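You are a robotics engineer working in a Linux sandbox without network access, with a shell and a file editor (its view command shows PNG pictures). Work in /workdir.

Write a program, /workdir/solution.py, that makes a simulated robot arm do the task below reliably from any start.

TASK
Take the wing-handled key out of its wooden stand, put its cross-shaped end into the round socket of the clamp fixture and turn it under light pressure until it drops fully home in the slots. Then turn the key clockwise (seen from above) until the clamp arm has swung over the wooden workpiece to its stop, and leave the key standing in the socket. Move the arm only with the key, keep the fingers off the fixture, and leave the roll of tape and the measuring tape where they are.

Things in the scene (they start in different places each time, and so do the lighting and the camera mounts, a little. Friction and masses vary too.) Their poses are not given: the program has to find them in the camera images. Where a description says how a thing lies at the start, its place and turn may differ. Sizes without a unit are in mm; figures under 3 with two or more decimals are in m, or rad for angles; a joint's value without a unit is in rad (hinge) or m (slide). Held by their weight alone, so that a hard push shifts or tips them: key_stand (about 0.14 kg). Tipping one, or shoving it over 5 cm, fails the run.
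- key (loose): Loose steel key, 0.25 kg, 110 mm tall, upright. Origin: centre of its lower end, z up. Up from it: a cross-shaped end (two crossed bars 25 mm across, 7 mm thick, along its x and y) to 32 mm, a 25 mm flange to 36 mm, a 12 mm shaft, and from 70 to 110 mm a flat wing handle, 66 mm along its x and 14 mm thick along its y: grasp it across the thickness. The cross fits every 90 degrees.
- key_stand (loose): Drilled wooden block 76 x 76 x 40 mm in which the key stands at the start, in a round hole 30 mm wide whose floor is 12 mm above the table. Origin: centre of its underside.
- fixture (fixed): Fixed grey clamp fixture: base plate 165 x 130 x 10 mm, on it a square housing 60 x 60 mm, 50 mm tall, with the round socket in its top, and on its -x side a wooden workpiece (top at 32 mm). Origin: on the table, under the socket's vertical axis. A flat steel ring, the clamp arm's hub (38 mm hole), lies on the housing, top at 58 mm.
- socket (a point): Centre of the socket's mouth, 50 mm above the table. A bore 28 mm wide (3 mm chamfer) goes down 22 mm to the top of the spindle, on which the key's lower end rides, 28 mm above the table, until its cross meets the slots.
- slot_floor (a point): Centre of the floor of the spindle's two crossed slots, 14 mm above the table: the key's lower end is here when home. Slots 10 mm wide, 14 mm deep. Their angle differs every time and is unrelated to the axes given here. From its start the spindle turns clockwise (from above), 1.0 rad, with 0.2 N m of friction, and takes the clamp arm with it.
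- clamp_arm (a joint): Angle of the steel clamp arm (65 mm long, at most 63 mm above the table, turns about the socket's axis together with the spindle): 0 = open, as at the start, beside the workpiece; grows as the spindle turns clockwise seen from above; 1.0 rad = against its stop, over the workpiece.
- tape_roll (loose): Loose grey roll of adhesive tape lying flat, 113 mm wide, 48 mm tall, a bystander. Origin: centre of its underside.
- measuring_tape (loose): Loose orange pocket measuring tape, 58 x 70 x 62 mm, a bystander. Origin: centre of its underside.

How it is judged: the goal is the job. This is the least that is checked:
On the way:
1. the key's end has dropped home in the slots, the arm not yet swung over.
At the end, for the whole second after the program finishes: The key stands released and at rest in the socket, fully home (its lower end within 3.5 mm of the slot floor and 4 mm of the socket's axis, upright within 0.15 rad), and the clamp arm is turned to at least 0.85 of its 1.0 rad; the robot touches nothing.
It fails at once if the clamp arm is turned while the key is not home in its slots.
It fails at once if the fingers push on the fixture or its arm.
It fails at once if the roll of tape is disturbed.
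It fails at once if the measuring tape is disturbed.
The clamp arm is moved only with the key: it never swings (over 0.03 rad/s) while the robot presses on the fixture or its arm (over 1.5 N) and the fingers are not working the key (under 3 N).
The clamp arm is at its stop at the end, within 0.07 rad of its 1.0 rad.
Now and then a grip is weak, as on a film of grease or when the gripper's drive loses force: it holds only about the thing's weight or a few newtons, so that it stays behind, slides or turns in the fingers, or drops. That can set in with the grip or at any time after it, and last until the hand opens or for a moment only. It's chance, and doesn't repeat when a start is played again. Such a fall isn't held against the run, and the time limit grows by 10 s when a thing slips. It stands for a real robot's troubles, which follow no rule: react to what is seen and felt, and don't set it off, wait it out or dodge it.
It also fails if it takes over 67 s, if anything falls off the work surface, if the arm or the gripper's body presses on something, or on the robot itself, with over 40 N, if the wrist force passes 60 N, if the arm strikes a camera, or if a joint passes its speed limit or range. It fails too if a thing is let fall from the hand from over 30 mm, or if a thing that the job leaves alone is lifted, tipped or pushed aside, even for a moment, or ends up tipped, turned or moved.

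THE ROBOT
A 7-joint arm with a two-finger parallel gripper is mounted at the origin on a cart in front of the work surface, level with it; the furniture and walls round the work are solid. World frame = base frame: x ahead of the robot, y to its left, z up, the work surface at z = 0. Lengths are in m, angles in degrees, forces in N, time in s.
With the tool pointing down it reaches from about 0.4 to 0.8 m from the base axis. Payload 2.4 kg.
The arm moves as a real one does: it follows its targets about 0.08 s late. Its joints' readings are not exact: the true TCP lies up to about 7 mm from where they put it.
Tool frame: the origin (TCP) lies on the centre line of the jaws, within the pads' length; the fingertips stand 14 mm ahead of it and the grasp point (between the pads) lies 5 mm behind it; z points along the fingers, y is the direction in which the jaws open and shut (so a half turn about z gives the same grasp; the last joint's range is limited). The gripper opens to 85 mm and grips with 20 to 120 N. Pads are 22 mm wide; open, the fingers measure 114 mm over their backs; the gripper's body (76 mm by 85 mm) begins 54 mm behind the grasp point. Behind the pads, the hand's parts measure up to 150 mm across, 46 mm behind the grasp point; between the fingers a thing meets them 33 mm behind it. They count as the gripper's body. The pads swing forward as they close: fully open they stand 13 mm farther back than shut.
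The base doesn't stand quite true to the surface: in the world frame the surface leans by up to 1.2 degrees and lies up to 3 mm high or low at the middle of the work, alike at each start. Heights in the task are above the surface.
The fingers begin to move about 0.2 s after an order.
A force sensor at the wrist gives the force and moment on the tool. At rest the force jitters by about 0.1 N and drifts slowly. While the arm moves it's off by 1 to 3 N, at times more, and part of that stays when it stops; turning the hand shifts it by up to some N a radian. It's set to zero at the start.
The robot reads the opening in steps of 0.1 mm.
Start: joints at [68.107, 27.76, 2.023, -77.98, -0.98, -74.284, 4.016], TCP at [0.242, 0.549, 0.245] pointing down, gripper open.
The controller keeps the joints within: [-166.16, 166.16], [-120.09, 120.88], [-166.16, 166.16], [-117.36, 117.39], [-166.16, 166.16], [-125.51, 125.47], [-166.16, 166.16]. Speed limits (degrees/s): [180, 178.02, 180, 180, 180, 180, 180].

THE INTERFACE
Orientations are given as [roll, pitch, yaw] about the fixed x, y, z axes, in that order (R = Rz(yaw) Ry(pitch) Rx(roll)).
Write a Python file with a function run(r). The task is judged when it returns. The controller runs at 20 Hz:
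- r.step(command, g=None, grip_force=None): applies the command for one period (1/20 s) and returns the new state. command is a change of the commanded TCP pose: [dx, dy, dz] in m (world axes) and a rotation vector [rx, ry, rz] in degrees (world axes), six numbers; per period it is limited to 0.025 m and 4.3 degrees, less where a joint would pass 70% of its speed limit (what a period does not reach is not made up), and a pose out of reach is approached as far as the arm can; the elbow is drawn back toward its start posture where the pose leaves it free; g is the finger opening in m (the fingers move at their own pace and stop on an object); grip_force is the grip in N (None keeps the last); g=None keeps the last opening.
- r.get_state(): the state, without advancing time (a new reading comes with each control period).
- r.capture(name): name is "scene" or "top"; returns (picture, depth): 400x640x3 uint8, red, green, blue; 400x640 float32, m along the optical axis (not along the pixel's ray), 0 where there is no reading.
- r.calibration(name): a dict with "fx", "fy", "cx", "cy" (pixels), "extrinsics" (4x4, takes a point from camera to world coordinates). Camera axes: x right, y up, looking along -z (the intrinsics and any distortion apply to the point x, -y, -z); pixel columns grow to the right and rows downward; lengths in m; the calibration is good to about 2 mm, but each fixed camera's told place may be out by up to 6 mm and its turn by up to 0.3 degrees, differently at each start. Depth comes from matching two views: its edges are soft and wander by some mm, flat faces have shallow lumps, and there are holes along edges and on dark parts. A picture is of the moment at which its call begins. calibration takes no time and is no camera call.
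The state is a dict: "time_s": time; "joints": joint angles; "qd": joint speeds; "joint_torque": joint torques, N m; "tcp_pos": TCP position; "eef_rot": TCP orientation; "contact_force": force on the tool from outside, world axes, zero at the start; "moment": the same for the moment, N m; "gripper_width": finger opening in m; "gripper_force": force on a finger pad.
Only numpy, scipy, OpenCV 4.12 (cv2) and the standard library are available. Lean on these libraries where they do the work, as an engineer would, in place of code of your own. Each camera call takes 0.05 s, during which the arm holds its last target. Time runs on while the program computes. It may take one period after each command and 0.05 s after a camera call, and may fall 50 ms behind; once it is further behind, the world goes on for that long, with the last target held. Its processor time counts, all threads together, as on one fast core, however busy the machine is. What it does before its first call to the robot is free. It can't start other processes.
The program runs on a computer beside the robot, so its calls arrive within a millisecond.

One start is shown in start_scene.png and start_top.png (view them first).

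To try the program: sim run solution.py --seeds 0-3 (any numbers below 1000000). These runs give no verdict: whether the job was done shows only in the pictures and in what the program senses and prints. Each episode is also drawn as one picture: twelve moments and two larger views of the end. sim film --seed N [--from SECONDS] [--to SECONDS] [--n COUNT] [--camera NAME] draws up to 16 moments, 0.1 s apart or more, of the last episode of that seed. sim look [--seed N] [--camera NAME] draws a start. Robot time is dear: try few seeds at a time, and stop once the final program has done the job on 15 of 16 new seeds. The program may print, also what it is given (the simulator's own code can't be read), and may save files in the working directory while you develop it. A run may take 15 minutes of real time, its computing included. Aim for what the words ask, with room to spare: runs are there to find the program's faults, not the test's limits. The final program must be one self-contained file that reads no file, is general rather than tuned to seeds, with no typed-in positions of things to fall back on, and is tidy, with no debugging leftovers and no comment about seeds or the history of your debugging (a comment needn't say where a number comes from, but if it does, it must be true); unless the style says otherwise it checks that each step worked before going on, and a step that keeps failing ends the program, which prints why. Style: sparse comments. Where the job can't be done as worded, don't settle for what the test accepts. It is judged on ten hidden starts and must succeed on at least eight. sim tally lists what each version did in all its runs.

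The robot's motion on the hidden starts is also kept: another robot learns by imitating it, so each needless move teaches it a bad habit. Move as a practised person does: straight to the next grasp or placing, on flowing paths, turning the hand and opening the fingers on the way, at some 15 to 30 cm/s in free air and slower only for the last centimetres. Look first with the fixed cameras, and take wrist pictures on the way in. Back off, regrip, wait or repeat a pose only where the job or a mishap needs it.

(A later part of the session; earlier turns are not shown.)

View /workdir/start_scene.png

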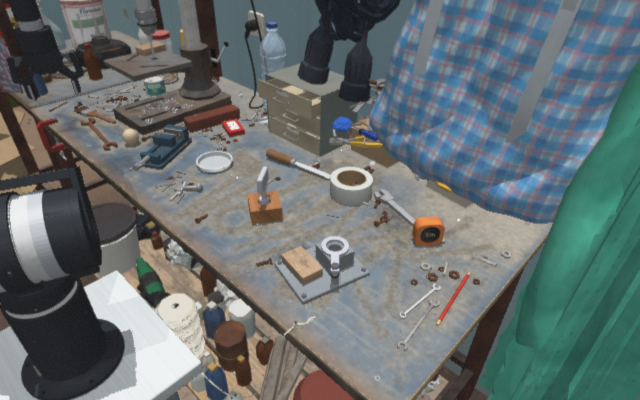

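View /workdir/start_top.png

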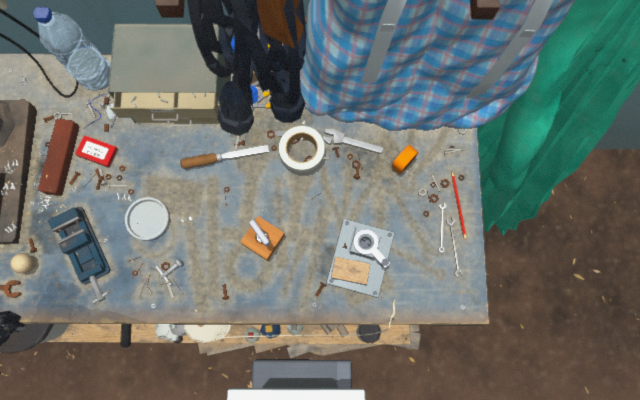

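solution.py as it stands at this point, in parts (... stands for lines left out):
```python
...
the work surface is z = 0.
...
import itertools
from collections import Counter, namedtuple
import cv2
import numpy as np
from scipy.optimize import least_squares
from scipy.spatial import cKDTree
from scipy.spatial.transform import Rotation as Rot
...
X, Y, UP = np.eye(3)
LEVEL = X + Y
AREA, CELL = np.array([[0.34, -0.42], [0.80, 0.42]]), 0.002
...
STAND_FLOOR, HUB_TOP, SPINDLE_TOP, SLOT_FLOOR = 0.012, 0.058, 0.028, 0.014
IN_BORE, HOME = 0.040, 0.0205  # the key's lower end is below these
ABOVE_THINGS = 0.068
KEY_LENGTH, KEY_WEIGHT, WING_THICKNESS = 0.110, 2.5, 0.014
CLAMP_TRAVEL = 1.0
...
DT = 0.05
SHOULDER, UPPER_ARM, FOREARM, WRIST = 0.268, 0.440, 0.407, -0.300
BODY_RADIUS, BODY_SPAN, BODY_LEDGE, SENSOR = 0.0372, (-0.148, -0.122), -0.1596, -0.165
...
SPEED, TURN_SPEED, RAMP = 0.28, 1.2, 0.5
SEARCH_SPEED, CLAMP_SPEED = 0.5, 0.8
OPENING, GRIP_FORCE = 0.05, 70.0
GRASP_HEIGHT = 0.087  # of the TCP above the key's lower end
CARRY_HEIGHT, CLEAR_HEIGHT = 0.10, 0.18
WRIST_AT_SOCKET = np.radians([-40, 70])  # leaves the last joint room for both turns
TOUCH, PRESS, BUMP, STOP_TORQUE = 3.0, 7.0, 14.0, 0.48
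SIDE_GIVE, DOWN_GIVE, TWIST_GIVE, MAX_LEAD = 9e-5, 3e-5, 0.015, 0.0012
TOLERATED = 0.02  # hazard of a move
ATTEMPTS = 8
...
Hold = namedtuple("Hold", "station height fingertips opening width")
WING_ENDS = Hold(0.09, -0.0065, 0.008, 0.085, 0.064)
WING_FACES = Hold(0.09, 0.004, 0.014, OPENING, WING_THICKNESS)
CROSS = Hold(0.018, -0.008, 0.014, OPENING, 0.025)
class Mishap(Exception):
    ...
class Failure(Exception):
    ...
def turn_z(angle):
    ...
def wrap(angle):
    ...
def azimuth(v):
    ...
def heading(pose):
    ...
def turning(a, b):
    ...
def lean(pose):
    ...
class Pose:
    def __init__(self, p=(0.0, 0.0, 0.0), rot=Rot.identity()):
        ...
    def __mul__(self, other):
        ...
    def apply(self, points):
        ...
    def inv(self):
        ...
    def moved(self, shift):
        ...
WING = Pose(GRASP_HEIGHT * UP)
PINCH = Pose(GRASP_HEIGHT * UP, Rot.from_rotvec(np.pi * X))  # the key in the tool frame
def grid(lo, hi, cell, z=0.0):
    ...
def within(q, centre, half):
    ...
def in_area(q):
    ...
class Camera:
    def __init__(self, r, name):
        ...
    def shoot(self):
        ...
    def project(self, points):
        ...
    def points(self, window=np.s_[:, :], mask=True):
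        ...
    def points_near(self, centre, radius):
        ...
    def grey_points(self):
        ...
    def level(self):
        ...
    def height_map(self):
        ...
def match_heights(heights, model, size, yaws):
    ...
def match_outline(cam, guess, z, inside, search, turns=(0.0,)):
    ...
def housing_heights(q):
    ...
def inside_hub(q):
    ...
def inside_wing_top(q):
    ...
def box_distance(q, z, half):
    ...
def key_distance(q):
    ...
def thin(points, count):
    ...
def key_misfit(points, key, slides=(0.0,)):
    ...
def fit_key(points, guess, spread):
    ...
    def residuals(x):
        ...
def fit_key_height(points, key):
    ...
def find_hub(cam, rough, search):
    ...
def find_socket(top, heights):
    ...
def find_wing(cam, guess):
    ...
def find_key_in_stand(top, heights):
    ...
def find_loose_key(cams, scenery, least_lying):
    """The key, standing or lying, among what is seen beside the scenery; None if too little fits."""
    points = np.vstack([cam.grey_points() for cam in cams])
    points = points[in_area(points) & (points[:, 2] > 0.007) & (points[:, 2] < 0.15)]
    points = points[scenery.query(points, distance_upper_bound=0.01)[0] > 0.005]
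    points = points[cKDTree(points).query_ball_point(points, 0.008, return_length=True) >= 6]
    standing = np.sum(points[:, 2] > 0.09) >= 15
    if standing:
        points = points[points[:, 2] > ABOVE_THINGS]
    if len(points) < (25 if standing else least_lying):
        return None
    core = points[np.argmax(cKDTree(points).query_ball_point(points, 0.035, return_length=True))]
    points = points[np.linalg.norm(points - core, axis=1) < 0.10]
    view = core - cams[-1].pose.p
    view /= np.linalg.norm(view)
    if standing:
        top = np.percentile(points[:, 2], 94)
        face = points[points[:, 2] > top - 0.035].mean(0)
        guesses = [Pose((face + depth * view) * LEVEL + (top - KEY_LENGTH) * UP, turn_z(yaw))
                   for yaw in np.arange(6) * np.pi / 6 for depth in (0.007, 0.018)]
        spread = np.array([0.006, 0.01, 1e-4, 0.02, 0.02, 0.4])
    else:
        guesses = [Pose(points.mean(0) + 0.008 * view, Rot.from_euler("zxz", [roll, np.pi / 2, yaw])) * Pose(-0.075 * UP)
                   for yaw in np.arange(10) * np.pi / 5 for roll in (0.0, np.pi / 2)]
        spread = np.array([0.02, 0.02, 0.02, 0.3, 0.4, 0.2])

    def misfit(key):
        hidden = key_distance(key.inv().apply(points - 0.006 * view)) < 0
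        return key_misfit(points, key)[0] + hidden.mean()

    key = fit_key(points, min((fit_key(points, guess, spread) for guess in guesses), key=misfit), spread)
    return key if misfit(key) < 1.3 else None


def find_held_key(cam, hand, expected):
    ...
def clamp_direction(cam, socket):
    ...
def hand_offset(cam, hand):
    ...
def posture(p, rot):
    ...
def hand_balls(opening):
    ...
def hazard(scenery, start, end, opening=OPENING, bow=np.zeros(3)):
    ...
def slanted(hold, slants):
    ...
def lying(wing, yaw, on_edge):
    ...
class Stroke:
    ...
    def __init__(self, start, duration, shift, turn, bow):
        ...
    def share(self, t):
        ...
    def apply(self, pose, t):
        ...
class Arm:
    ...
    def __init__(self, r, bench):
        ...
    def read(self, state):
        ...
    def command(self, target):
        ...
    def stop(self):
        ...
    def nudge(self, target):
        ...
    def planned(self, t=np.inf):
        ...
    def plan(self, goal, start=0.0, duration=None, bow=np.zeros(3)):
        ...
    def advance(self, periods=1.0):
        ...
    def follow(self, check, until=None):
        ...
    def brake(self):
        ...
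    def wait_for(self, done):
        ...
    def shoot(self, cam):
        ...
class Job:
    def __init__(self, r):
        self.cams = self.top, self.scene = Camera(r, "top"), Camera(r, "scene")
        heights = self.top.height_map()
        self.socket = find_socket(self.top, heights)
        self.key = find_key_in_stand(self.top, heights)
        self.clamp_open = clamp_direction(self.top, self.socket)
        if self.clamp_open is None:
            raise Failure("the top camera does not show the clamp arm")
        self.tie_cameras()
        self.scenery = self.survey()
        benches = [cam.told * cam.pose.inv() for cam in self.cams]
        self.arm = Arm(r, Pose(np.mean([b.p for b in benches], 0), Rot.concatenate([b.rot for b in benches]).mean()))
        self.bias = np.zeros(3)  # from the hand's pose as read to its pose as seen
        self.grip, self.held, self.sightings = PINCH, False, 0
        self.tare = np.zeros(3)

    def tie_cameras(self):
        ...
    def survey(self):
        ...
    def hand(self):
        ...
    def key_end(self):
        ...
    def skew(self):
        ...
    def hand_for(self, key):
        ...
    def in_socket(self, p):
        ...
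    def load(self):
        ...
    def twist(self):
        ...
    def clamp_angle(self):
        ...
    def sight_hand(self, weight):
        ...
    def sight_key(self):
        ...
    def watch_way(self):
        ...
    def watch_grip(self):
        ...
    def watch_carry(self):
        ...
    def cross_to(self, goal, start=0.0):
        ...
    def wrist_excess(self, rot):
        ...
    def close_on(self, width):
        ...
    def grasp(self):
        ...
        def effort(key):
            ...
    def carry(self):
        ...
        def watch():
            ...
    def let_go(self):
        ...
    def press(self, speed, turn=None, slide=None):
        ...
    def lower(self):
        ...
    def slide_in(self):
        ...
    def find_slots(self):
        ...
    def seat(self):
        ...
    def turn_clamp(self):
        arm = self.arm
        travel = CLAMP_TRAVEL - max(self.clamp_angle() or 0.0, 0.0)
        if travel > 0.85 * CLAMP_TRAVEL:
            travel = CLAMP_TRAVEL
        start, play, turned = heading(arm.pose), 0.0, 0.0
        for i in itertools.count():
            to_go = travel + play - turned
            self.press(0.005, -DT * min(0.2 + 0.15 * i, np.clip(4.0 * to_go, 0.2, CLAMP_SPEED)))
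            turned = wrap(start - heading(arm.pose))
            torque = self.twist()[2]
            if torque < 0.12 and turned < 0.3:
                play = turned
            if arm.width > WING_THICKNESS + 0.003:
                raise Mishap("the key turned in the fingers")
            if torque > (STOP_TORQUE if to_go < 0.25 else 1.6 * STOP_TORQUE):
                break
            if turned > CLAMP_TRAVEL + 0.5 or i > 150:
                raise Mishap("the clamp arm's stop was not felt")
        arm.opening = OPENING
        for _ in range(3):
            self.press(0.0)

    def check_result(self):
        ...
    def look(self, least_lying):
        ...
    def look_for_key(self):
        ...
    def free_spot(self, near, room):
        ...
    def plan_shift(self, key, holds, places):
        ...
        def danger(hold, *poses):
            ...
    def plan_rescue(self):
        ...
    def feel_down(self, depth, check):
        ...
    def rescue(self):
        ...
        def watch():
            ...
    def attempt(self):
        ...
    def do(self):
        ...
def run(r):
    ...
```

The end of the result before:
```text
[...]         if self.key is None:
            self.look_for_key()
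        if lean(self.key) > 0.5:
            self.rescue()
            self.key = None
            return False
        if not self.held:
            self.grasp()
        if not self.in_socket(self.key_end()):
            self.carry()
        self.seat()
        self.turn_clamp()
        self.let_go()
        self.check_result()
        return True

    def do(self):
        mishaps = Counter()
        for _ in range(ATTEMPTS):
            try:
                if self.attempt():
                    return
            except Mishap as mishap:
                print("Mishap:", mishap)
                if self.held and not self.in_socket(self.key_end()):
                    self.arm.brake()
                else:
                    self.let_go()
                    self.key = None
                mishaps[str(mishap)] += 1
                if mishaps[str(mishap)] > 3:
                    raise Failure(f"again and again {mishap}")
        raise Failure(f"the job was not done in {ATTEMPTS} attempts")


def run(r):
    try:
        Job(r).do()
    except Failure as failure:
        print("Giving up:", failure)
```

```bash
cd /workdir && tail -5 solution.py && awk 'length>120{print FILENAME": "FNR": "length}' solution.py; grep -n "#" solution.py; sim tally | tail -30; cat mkdev.py
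```

```text
        Job(r).do()
    except Failure as failure:
        print("Giving up:", failure)
    else:
        print("Done: the key stands home in the socket and the clamp arm is at its stop.")
solution.py: 322: 121
21:# The things
23:IN_BORE, HOME = 0.040, 0.0205  # the key's lower end is below these
28:# The robot; places on the hand are in the tool frame
33:# The way of working
37:GRASP_HEIGHT = 0.087  # of the TCP above the key's lower end
39:WRIST_AT_SOCKET = np.radians([-40, 70])  # leaves the last joint room for both turns
42:TOLERATED = 0.02  # hazard of a move
45:# Holds on a lying key: where along it and how far above its axis the pads' lowest corner goes,
46:# the fingertips' lead on the TCP, and the opening before and after closing
103:PINCH = Pose(GRASP_HEIGHT * UP, Rot.from_rotvec(np.pi * X))  # the key in the tool frame
106:# ---------------------------------------------------------------- seeing
379:# ---------------------------------------------------------------- moving
525:# ---------------------------------------------------------------- the job
540:        self.bias = np.zeros(3)  # from the hand's pose as read to its pose as seen
558:    # What is known of the hand and the key in it
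633:    # Moves in free air
732:    # Moves in contact
846:    # After a mishap
858:        for _ in range(3):  # a fallen key may still be moving
versions 1-6: 20 runs
version 7, dev.py: 4 runs, on seeds 8-11; peak wrist force 14 N, highest fall 0 mm, largest shift of a thing to be left alone 1 mm
version 8, dev.py: 3 runs, on seeds 12-14; peak wrist force 17 N, highest fall 0 mm, largest shift of a thing to be left alone 1 mm
version 9, dev.py: 3 runs, on seeds 8-10; peak wrist force 12 N, highest fall 67 mm, largest shift of a thing to be left alone 1 mm
version 10, dev.py: 4 runs, on seeds 8,15-17; peak wrist force 34 N, highest fall 76 mm, largest shift of a thing to be left alone 0 mm
version 11, dev.py: 4 runs, on seeds 16-19; peak wrist force 43 N, highest fall 75 mm, largest shift of a thing to be left alone 6 mm
version 12, dev.py: 4 runs, on seeds 16-19; peak wrist force 42 N, highest fall 77 mm, largest shift of a thing to be left alone 0 mm
version 13, devC.py: 1 runs, on seeds 20; peak wrist force 13 N, highest fall 0 mm, largest shift of a thing to be left alone 2 mm
version 14, devD.py: 1 runs, on seeds 21; peak wrist force 13 N, highest fall 0 mm, largest shift of a thing to be left alone 0 mm
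version 15, devE.py: 1 runs, on seeds 22; peak wrist force 12 N, highest fall 1 mm, largest shift of a thing to be left alone 0 mm
version 16, devF.py: 1 runs, on seeds 23; peak wrist force 10 N, highest fall 0 mm, largest shift of a thing to be left alone 0 mm
version 17, devF.py: 1 runs, on seeds 23; peak wrist force 9 N, highest fall 0 mm, largest shift of a thing to be left alone 0 mm
version 18, devC.py: 1 runs, on seeds 24; peak wrist force 10 N, highest fall 0 mm, largest shift of a thing to be left alone 0 mm
The program as it stands hasn't run.
import sys
s=open('solution.py').read()
s+='''

import pickle as _pk, time as _tm, sys as _sys
np.set_printoptions(suppress=True, precision=1, linewidth=200)
_run = run
class _Rec:
    def __init__(s, r): s.r=r; s.log=[]; s.pics=[]; s.job=None
    def calibration(s,n): return s.r.calibration(n)
    def get_state(s): return s.r.get_state()
    def capture(s,n):
        st=s.r.get_state(); o=s.r.capture(n); len(s.pics)<24 and s.pics.append((n,st,o,s.info())); return o
    def info(s):
        f=_sys._getframe(); names=[]
        while f:
            if isinstance(f.f_locals.get('self'),Job): names.append(f.f_code.co_name); s.job=f.f_locals['self']
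            f=f.f_back
        j=s.job; d={'where':names[::-1]}
        if j is not None and getattr(j,'grip',None) is not None:
            d.update(bias=j.bias,tare=j.tare,grip=(j.grip.p,j.grip.rot.as_quat()),target=(j.arm.target.p,j.arm.target.rot.as_quat()))
        return d
    def step(s,c,g=None,f=None):
        i=s.info()
        if HOOK: c,g,f=HOOK(s,i,c,g,f)
        st=s.r.step(c,g,f); s.log.append((c,g,st,i))
        if np.linalg.norm(st['contact_force'])>25 and len(s.log)-getattr(s,'last',-99)>30: s.last=len(s.log)
        if getattr(s,'last',0)==len(s.log): s.save()
        return st
    def save(s):
        j=s.job; P=lambda p:(p.p,p.rot.as_quat())
        d=dict(log=s.log,pics=s.pics,cal={n:s.r.calibration(n) for n in ('top','scene')})
        if hasattr(j,'arm'): d.update(socket=j.socket,bench=P(j.arm.bench),top=P(j.top.pose),scene=P(j.scene.pose))
        _pk.dump(d,open('data/run_%d.pkl'%s.id,'wb'))
HOOK=None
def _trace(name):
    f=getattr(Job,name)
    def g(self,*a,**k):
        t=lambda:self.arm.r.get_state()['time_s']
        try: o=f(self,*a,**k)
        finally:
            gg=PINCH.inv()*self.grip; extra=''
            if name=='look_for_key' and self.key is not None: extra='key %s lean %.0f head %.0f clamp %s'%((self.key.p-self.socket)*1e3,np.degrees(lean(self.key)),np.degrees(heading(self.key)),self.clamp_angle())
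            print('%.2f'%t(),name,'end',(self.key_end()-self.socket)*1e3,'grip',gg.p*1e3,'%.1f'%np.degrees(gg.rot.as_rotvec()[1]),'bias',self.bias*1e3,'yaw %.0f'%np.degrees(heading(self.arm.pose)),extra)
        return o
    setattr(Job,name,g)
for _n in ('grasp','sight_key','slide_in','find_slots','turn_clamp','look_for_key','rescue'): _trace(_n)
def run(r):
    rec=_Rec(r); rec.id=int(_tm.time()*1e4)%10**10; print('log',rec.id)
    try: _run(rec)
    finally:
        rec.save()
        weak=[(round(s['time_s'],2),round(s['gripper_force'])) for c,g,s,i in rec.log if g==0 and s['gripper_force']<45 and 'grasp' not in i['where']]
        print('weak',weak[:6],len(weak),'q7 %.0f %.0f'%(min(l[2]['joints'][6] for l in rec.log),max(l[2]['joints'][6] for l in rec.log)),'q4 %.0f'%min(l[2]['joints'][3] for l in rec.log),'Mz %.2f %.2f'%(min(l[2]['moment'][2] for l in rec.log),max(l[2]['moment'][2] for l in rec.log)))
'''
if len(sys.argv)>1: s+=open(sys.argv[1]).read()
open('dev.py','w').write(s)
```

```bash
cd /workdir && python3 - <<'E'
s=open('solution.py').read()
s=s.replace('''        travel = CLAMP_TRAVEL - max(self.clamp_angle() or 0.0, 0.0)
        if travel > 0.85 * CLAMP_TRAVEL:
            travel = CLAMP_TRAVEL
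''','''        travel = CLAMP_TRAVEL - (max(self.clamp_angle() or 0.0, 0.0) if self.turned_before else 0.0)
        self.turned_before = True
''')
s=s.replace('''        self.tare = np.zeros(3)

    def tie''','''        self.tare, self.turned_before = np.zeros(3), False

    def tie''')
s=s.replace('''        guesses = [Pose(points.mean(0) + 0.008 * view, Rot.from_euler("zxz", [roll, np.pi / 2, yaw])) * Pose(-0.075 * UP)
''','''        middle = points.mean(0) + 0.008 * view
        guesses = [Pose(middle, Rot.from_euler("zxz", [roll, np.pi / 2, yaw])) * Pose(-0.075 * UP)
''')
open('solution.py','w').write(s)
E
python3 -m pyflakes solution.py 2>&1 | head; awk 'length>120{print FNR": "length}' solution.py; sim run solution.py --seeds 100-103
```

```text
seed 100: ran (14.46 s, 0.36 s of it while the program computed)
  peaks (forces smoothed over 0.04 s; joint_speed as a share of its limit): {'wrist_N': 14.14, 'joint_speed': 0.22}
  printed:
    Done: the key stands home in the socket and the clamp arm is at its stop.
seed 101: ran (17.65 s, 0.35 s of it while the program computed)
  peaks (forces smoothed over 0.04 s; joint_speed as a share of its limit): {'wrist_N': 10.84, 'joint_speed': 0.22}
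  printed:
    Done: the key stands home in the socket and the clamp arm is at its stop.
seed 102: ran (15.59 s, 0.34 s of it while the program computed)
  peaks (forces smoothed over 0.04 s; joint_speed as a share of its limit): {'wrist_N': 12.87, 'joint_speed': 0.23}
  printed:
    Done: the key stands home in the socket and the clamp arm is at its stop.
seed 103: ran (17.05 s, 0.25 s of it while the program computed)
  peaks (forces smoothed over 0.04 s; joint_speed as a share of its limit): {'wrist_N': 14.09, 'joint_speed': 0.42}
  printed:
    Done: the key stands home in the socket and the clamp arm is at its stop.
seed 100 drawn, picture: /workdir/pics/film_52_100.png
seed 101 drawn, picture: /workdir/pics/film_52_101.png
seed 102 drawn, picture: /workdir/pics/film_52_102.png
seed 103 drawn, picture: /workdir/pics/film_52_103.png
4 run
```

View /workdir/pics/film_52_100.png

View /workdir/pics/film_52_101.png

View /workdir/pics/film_52_102.png

View /workdir/pics/film_52_103.png

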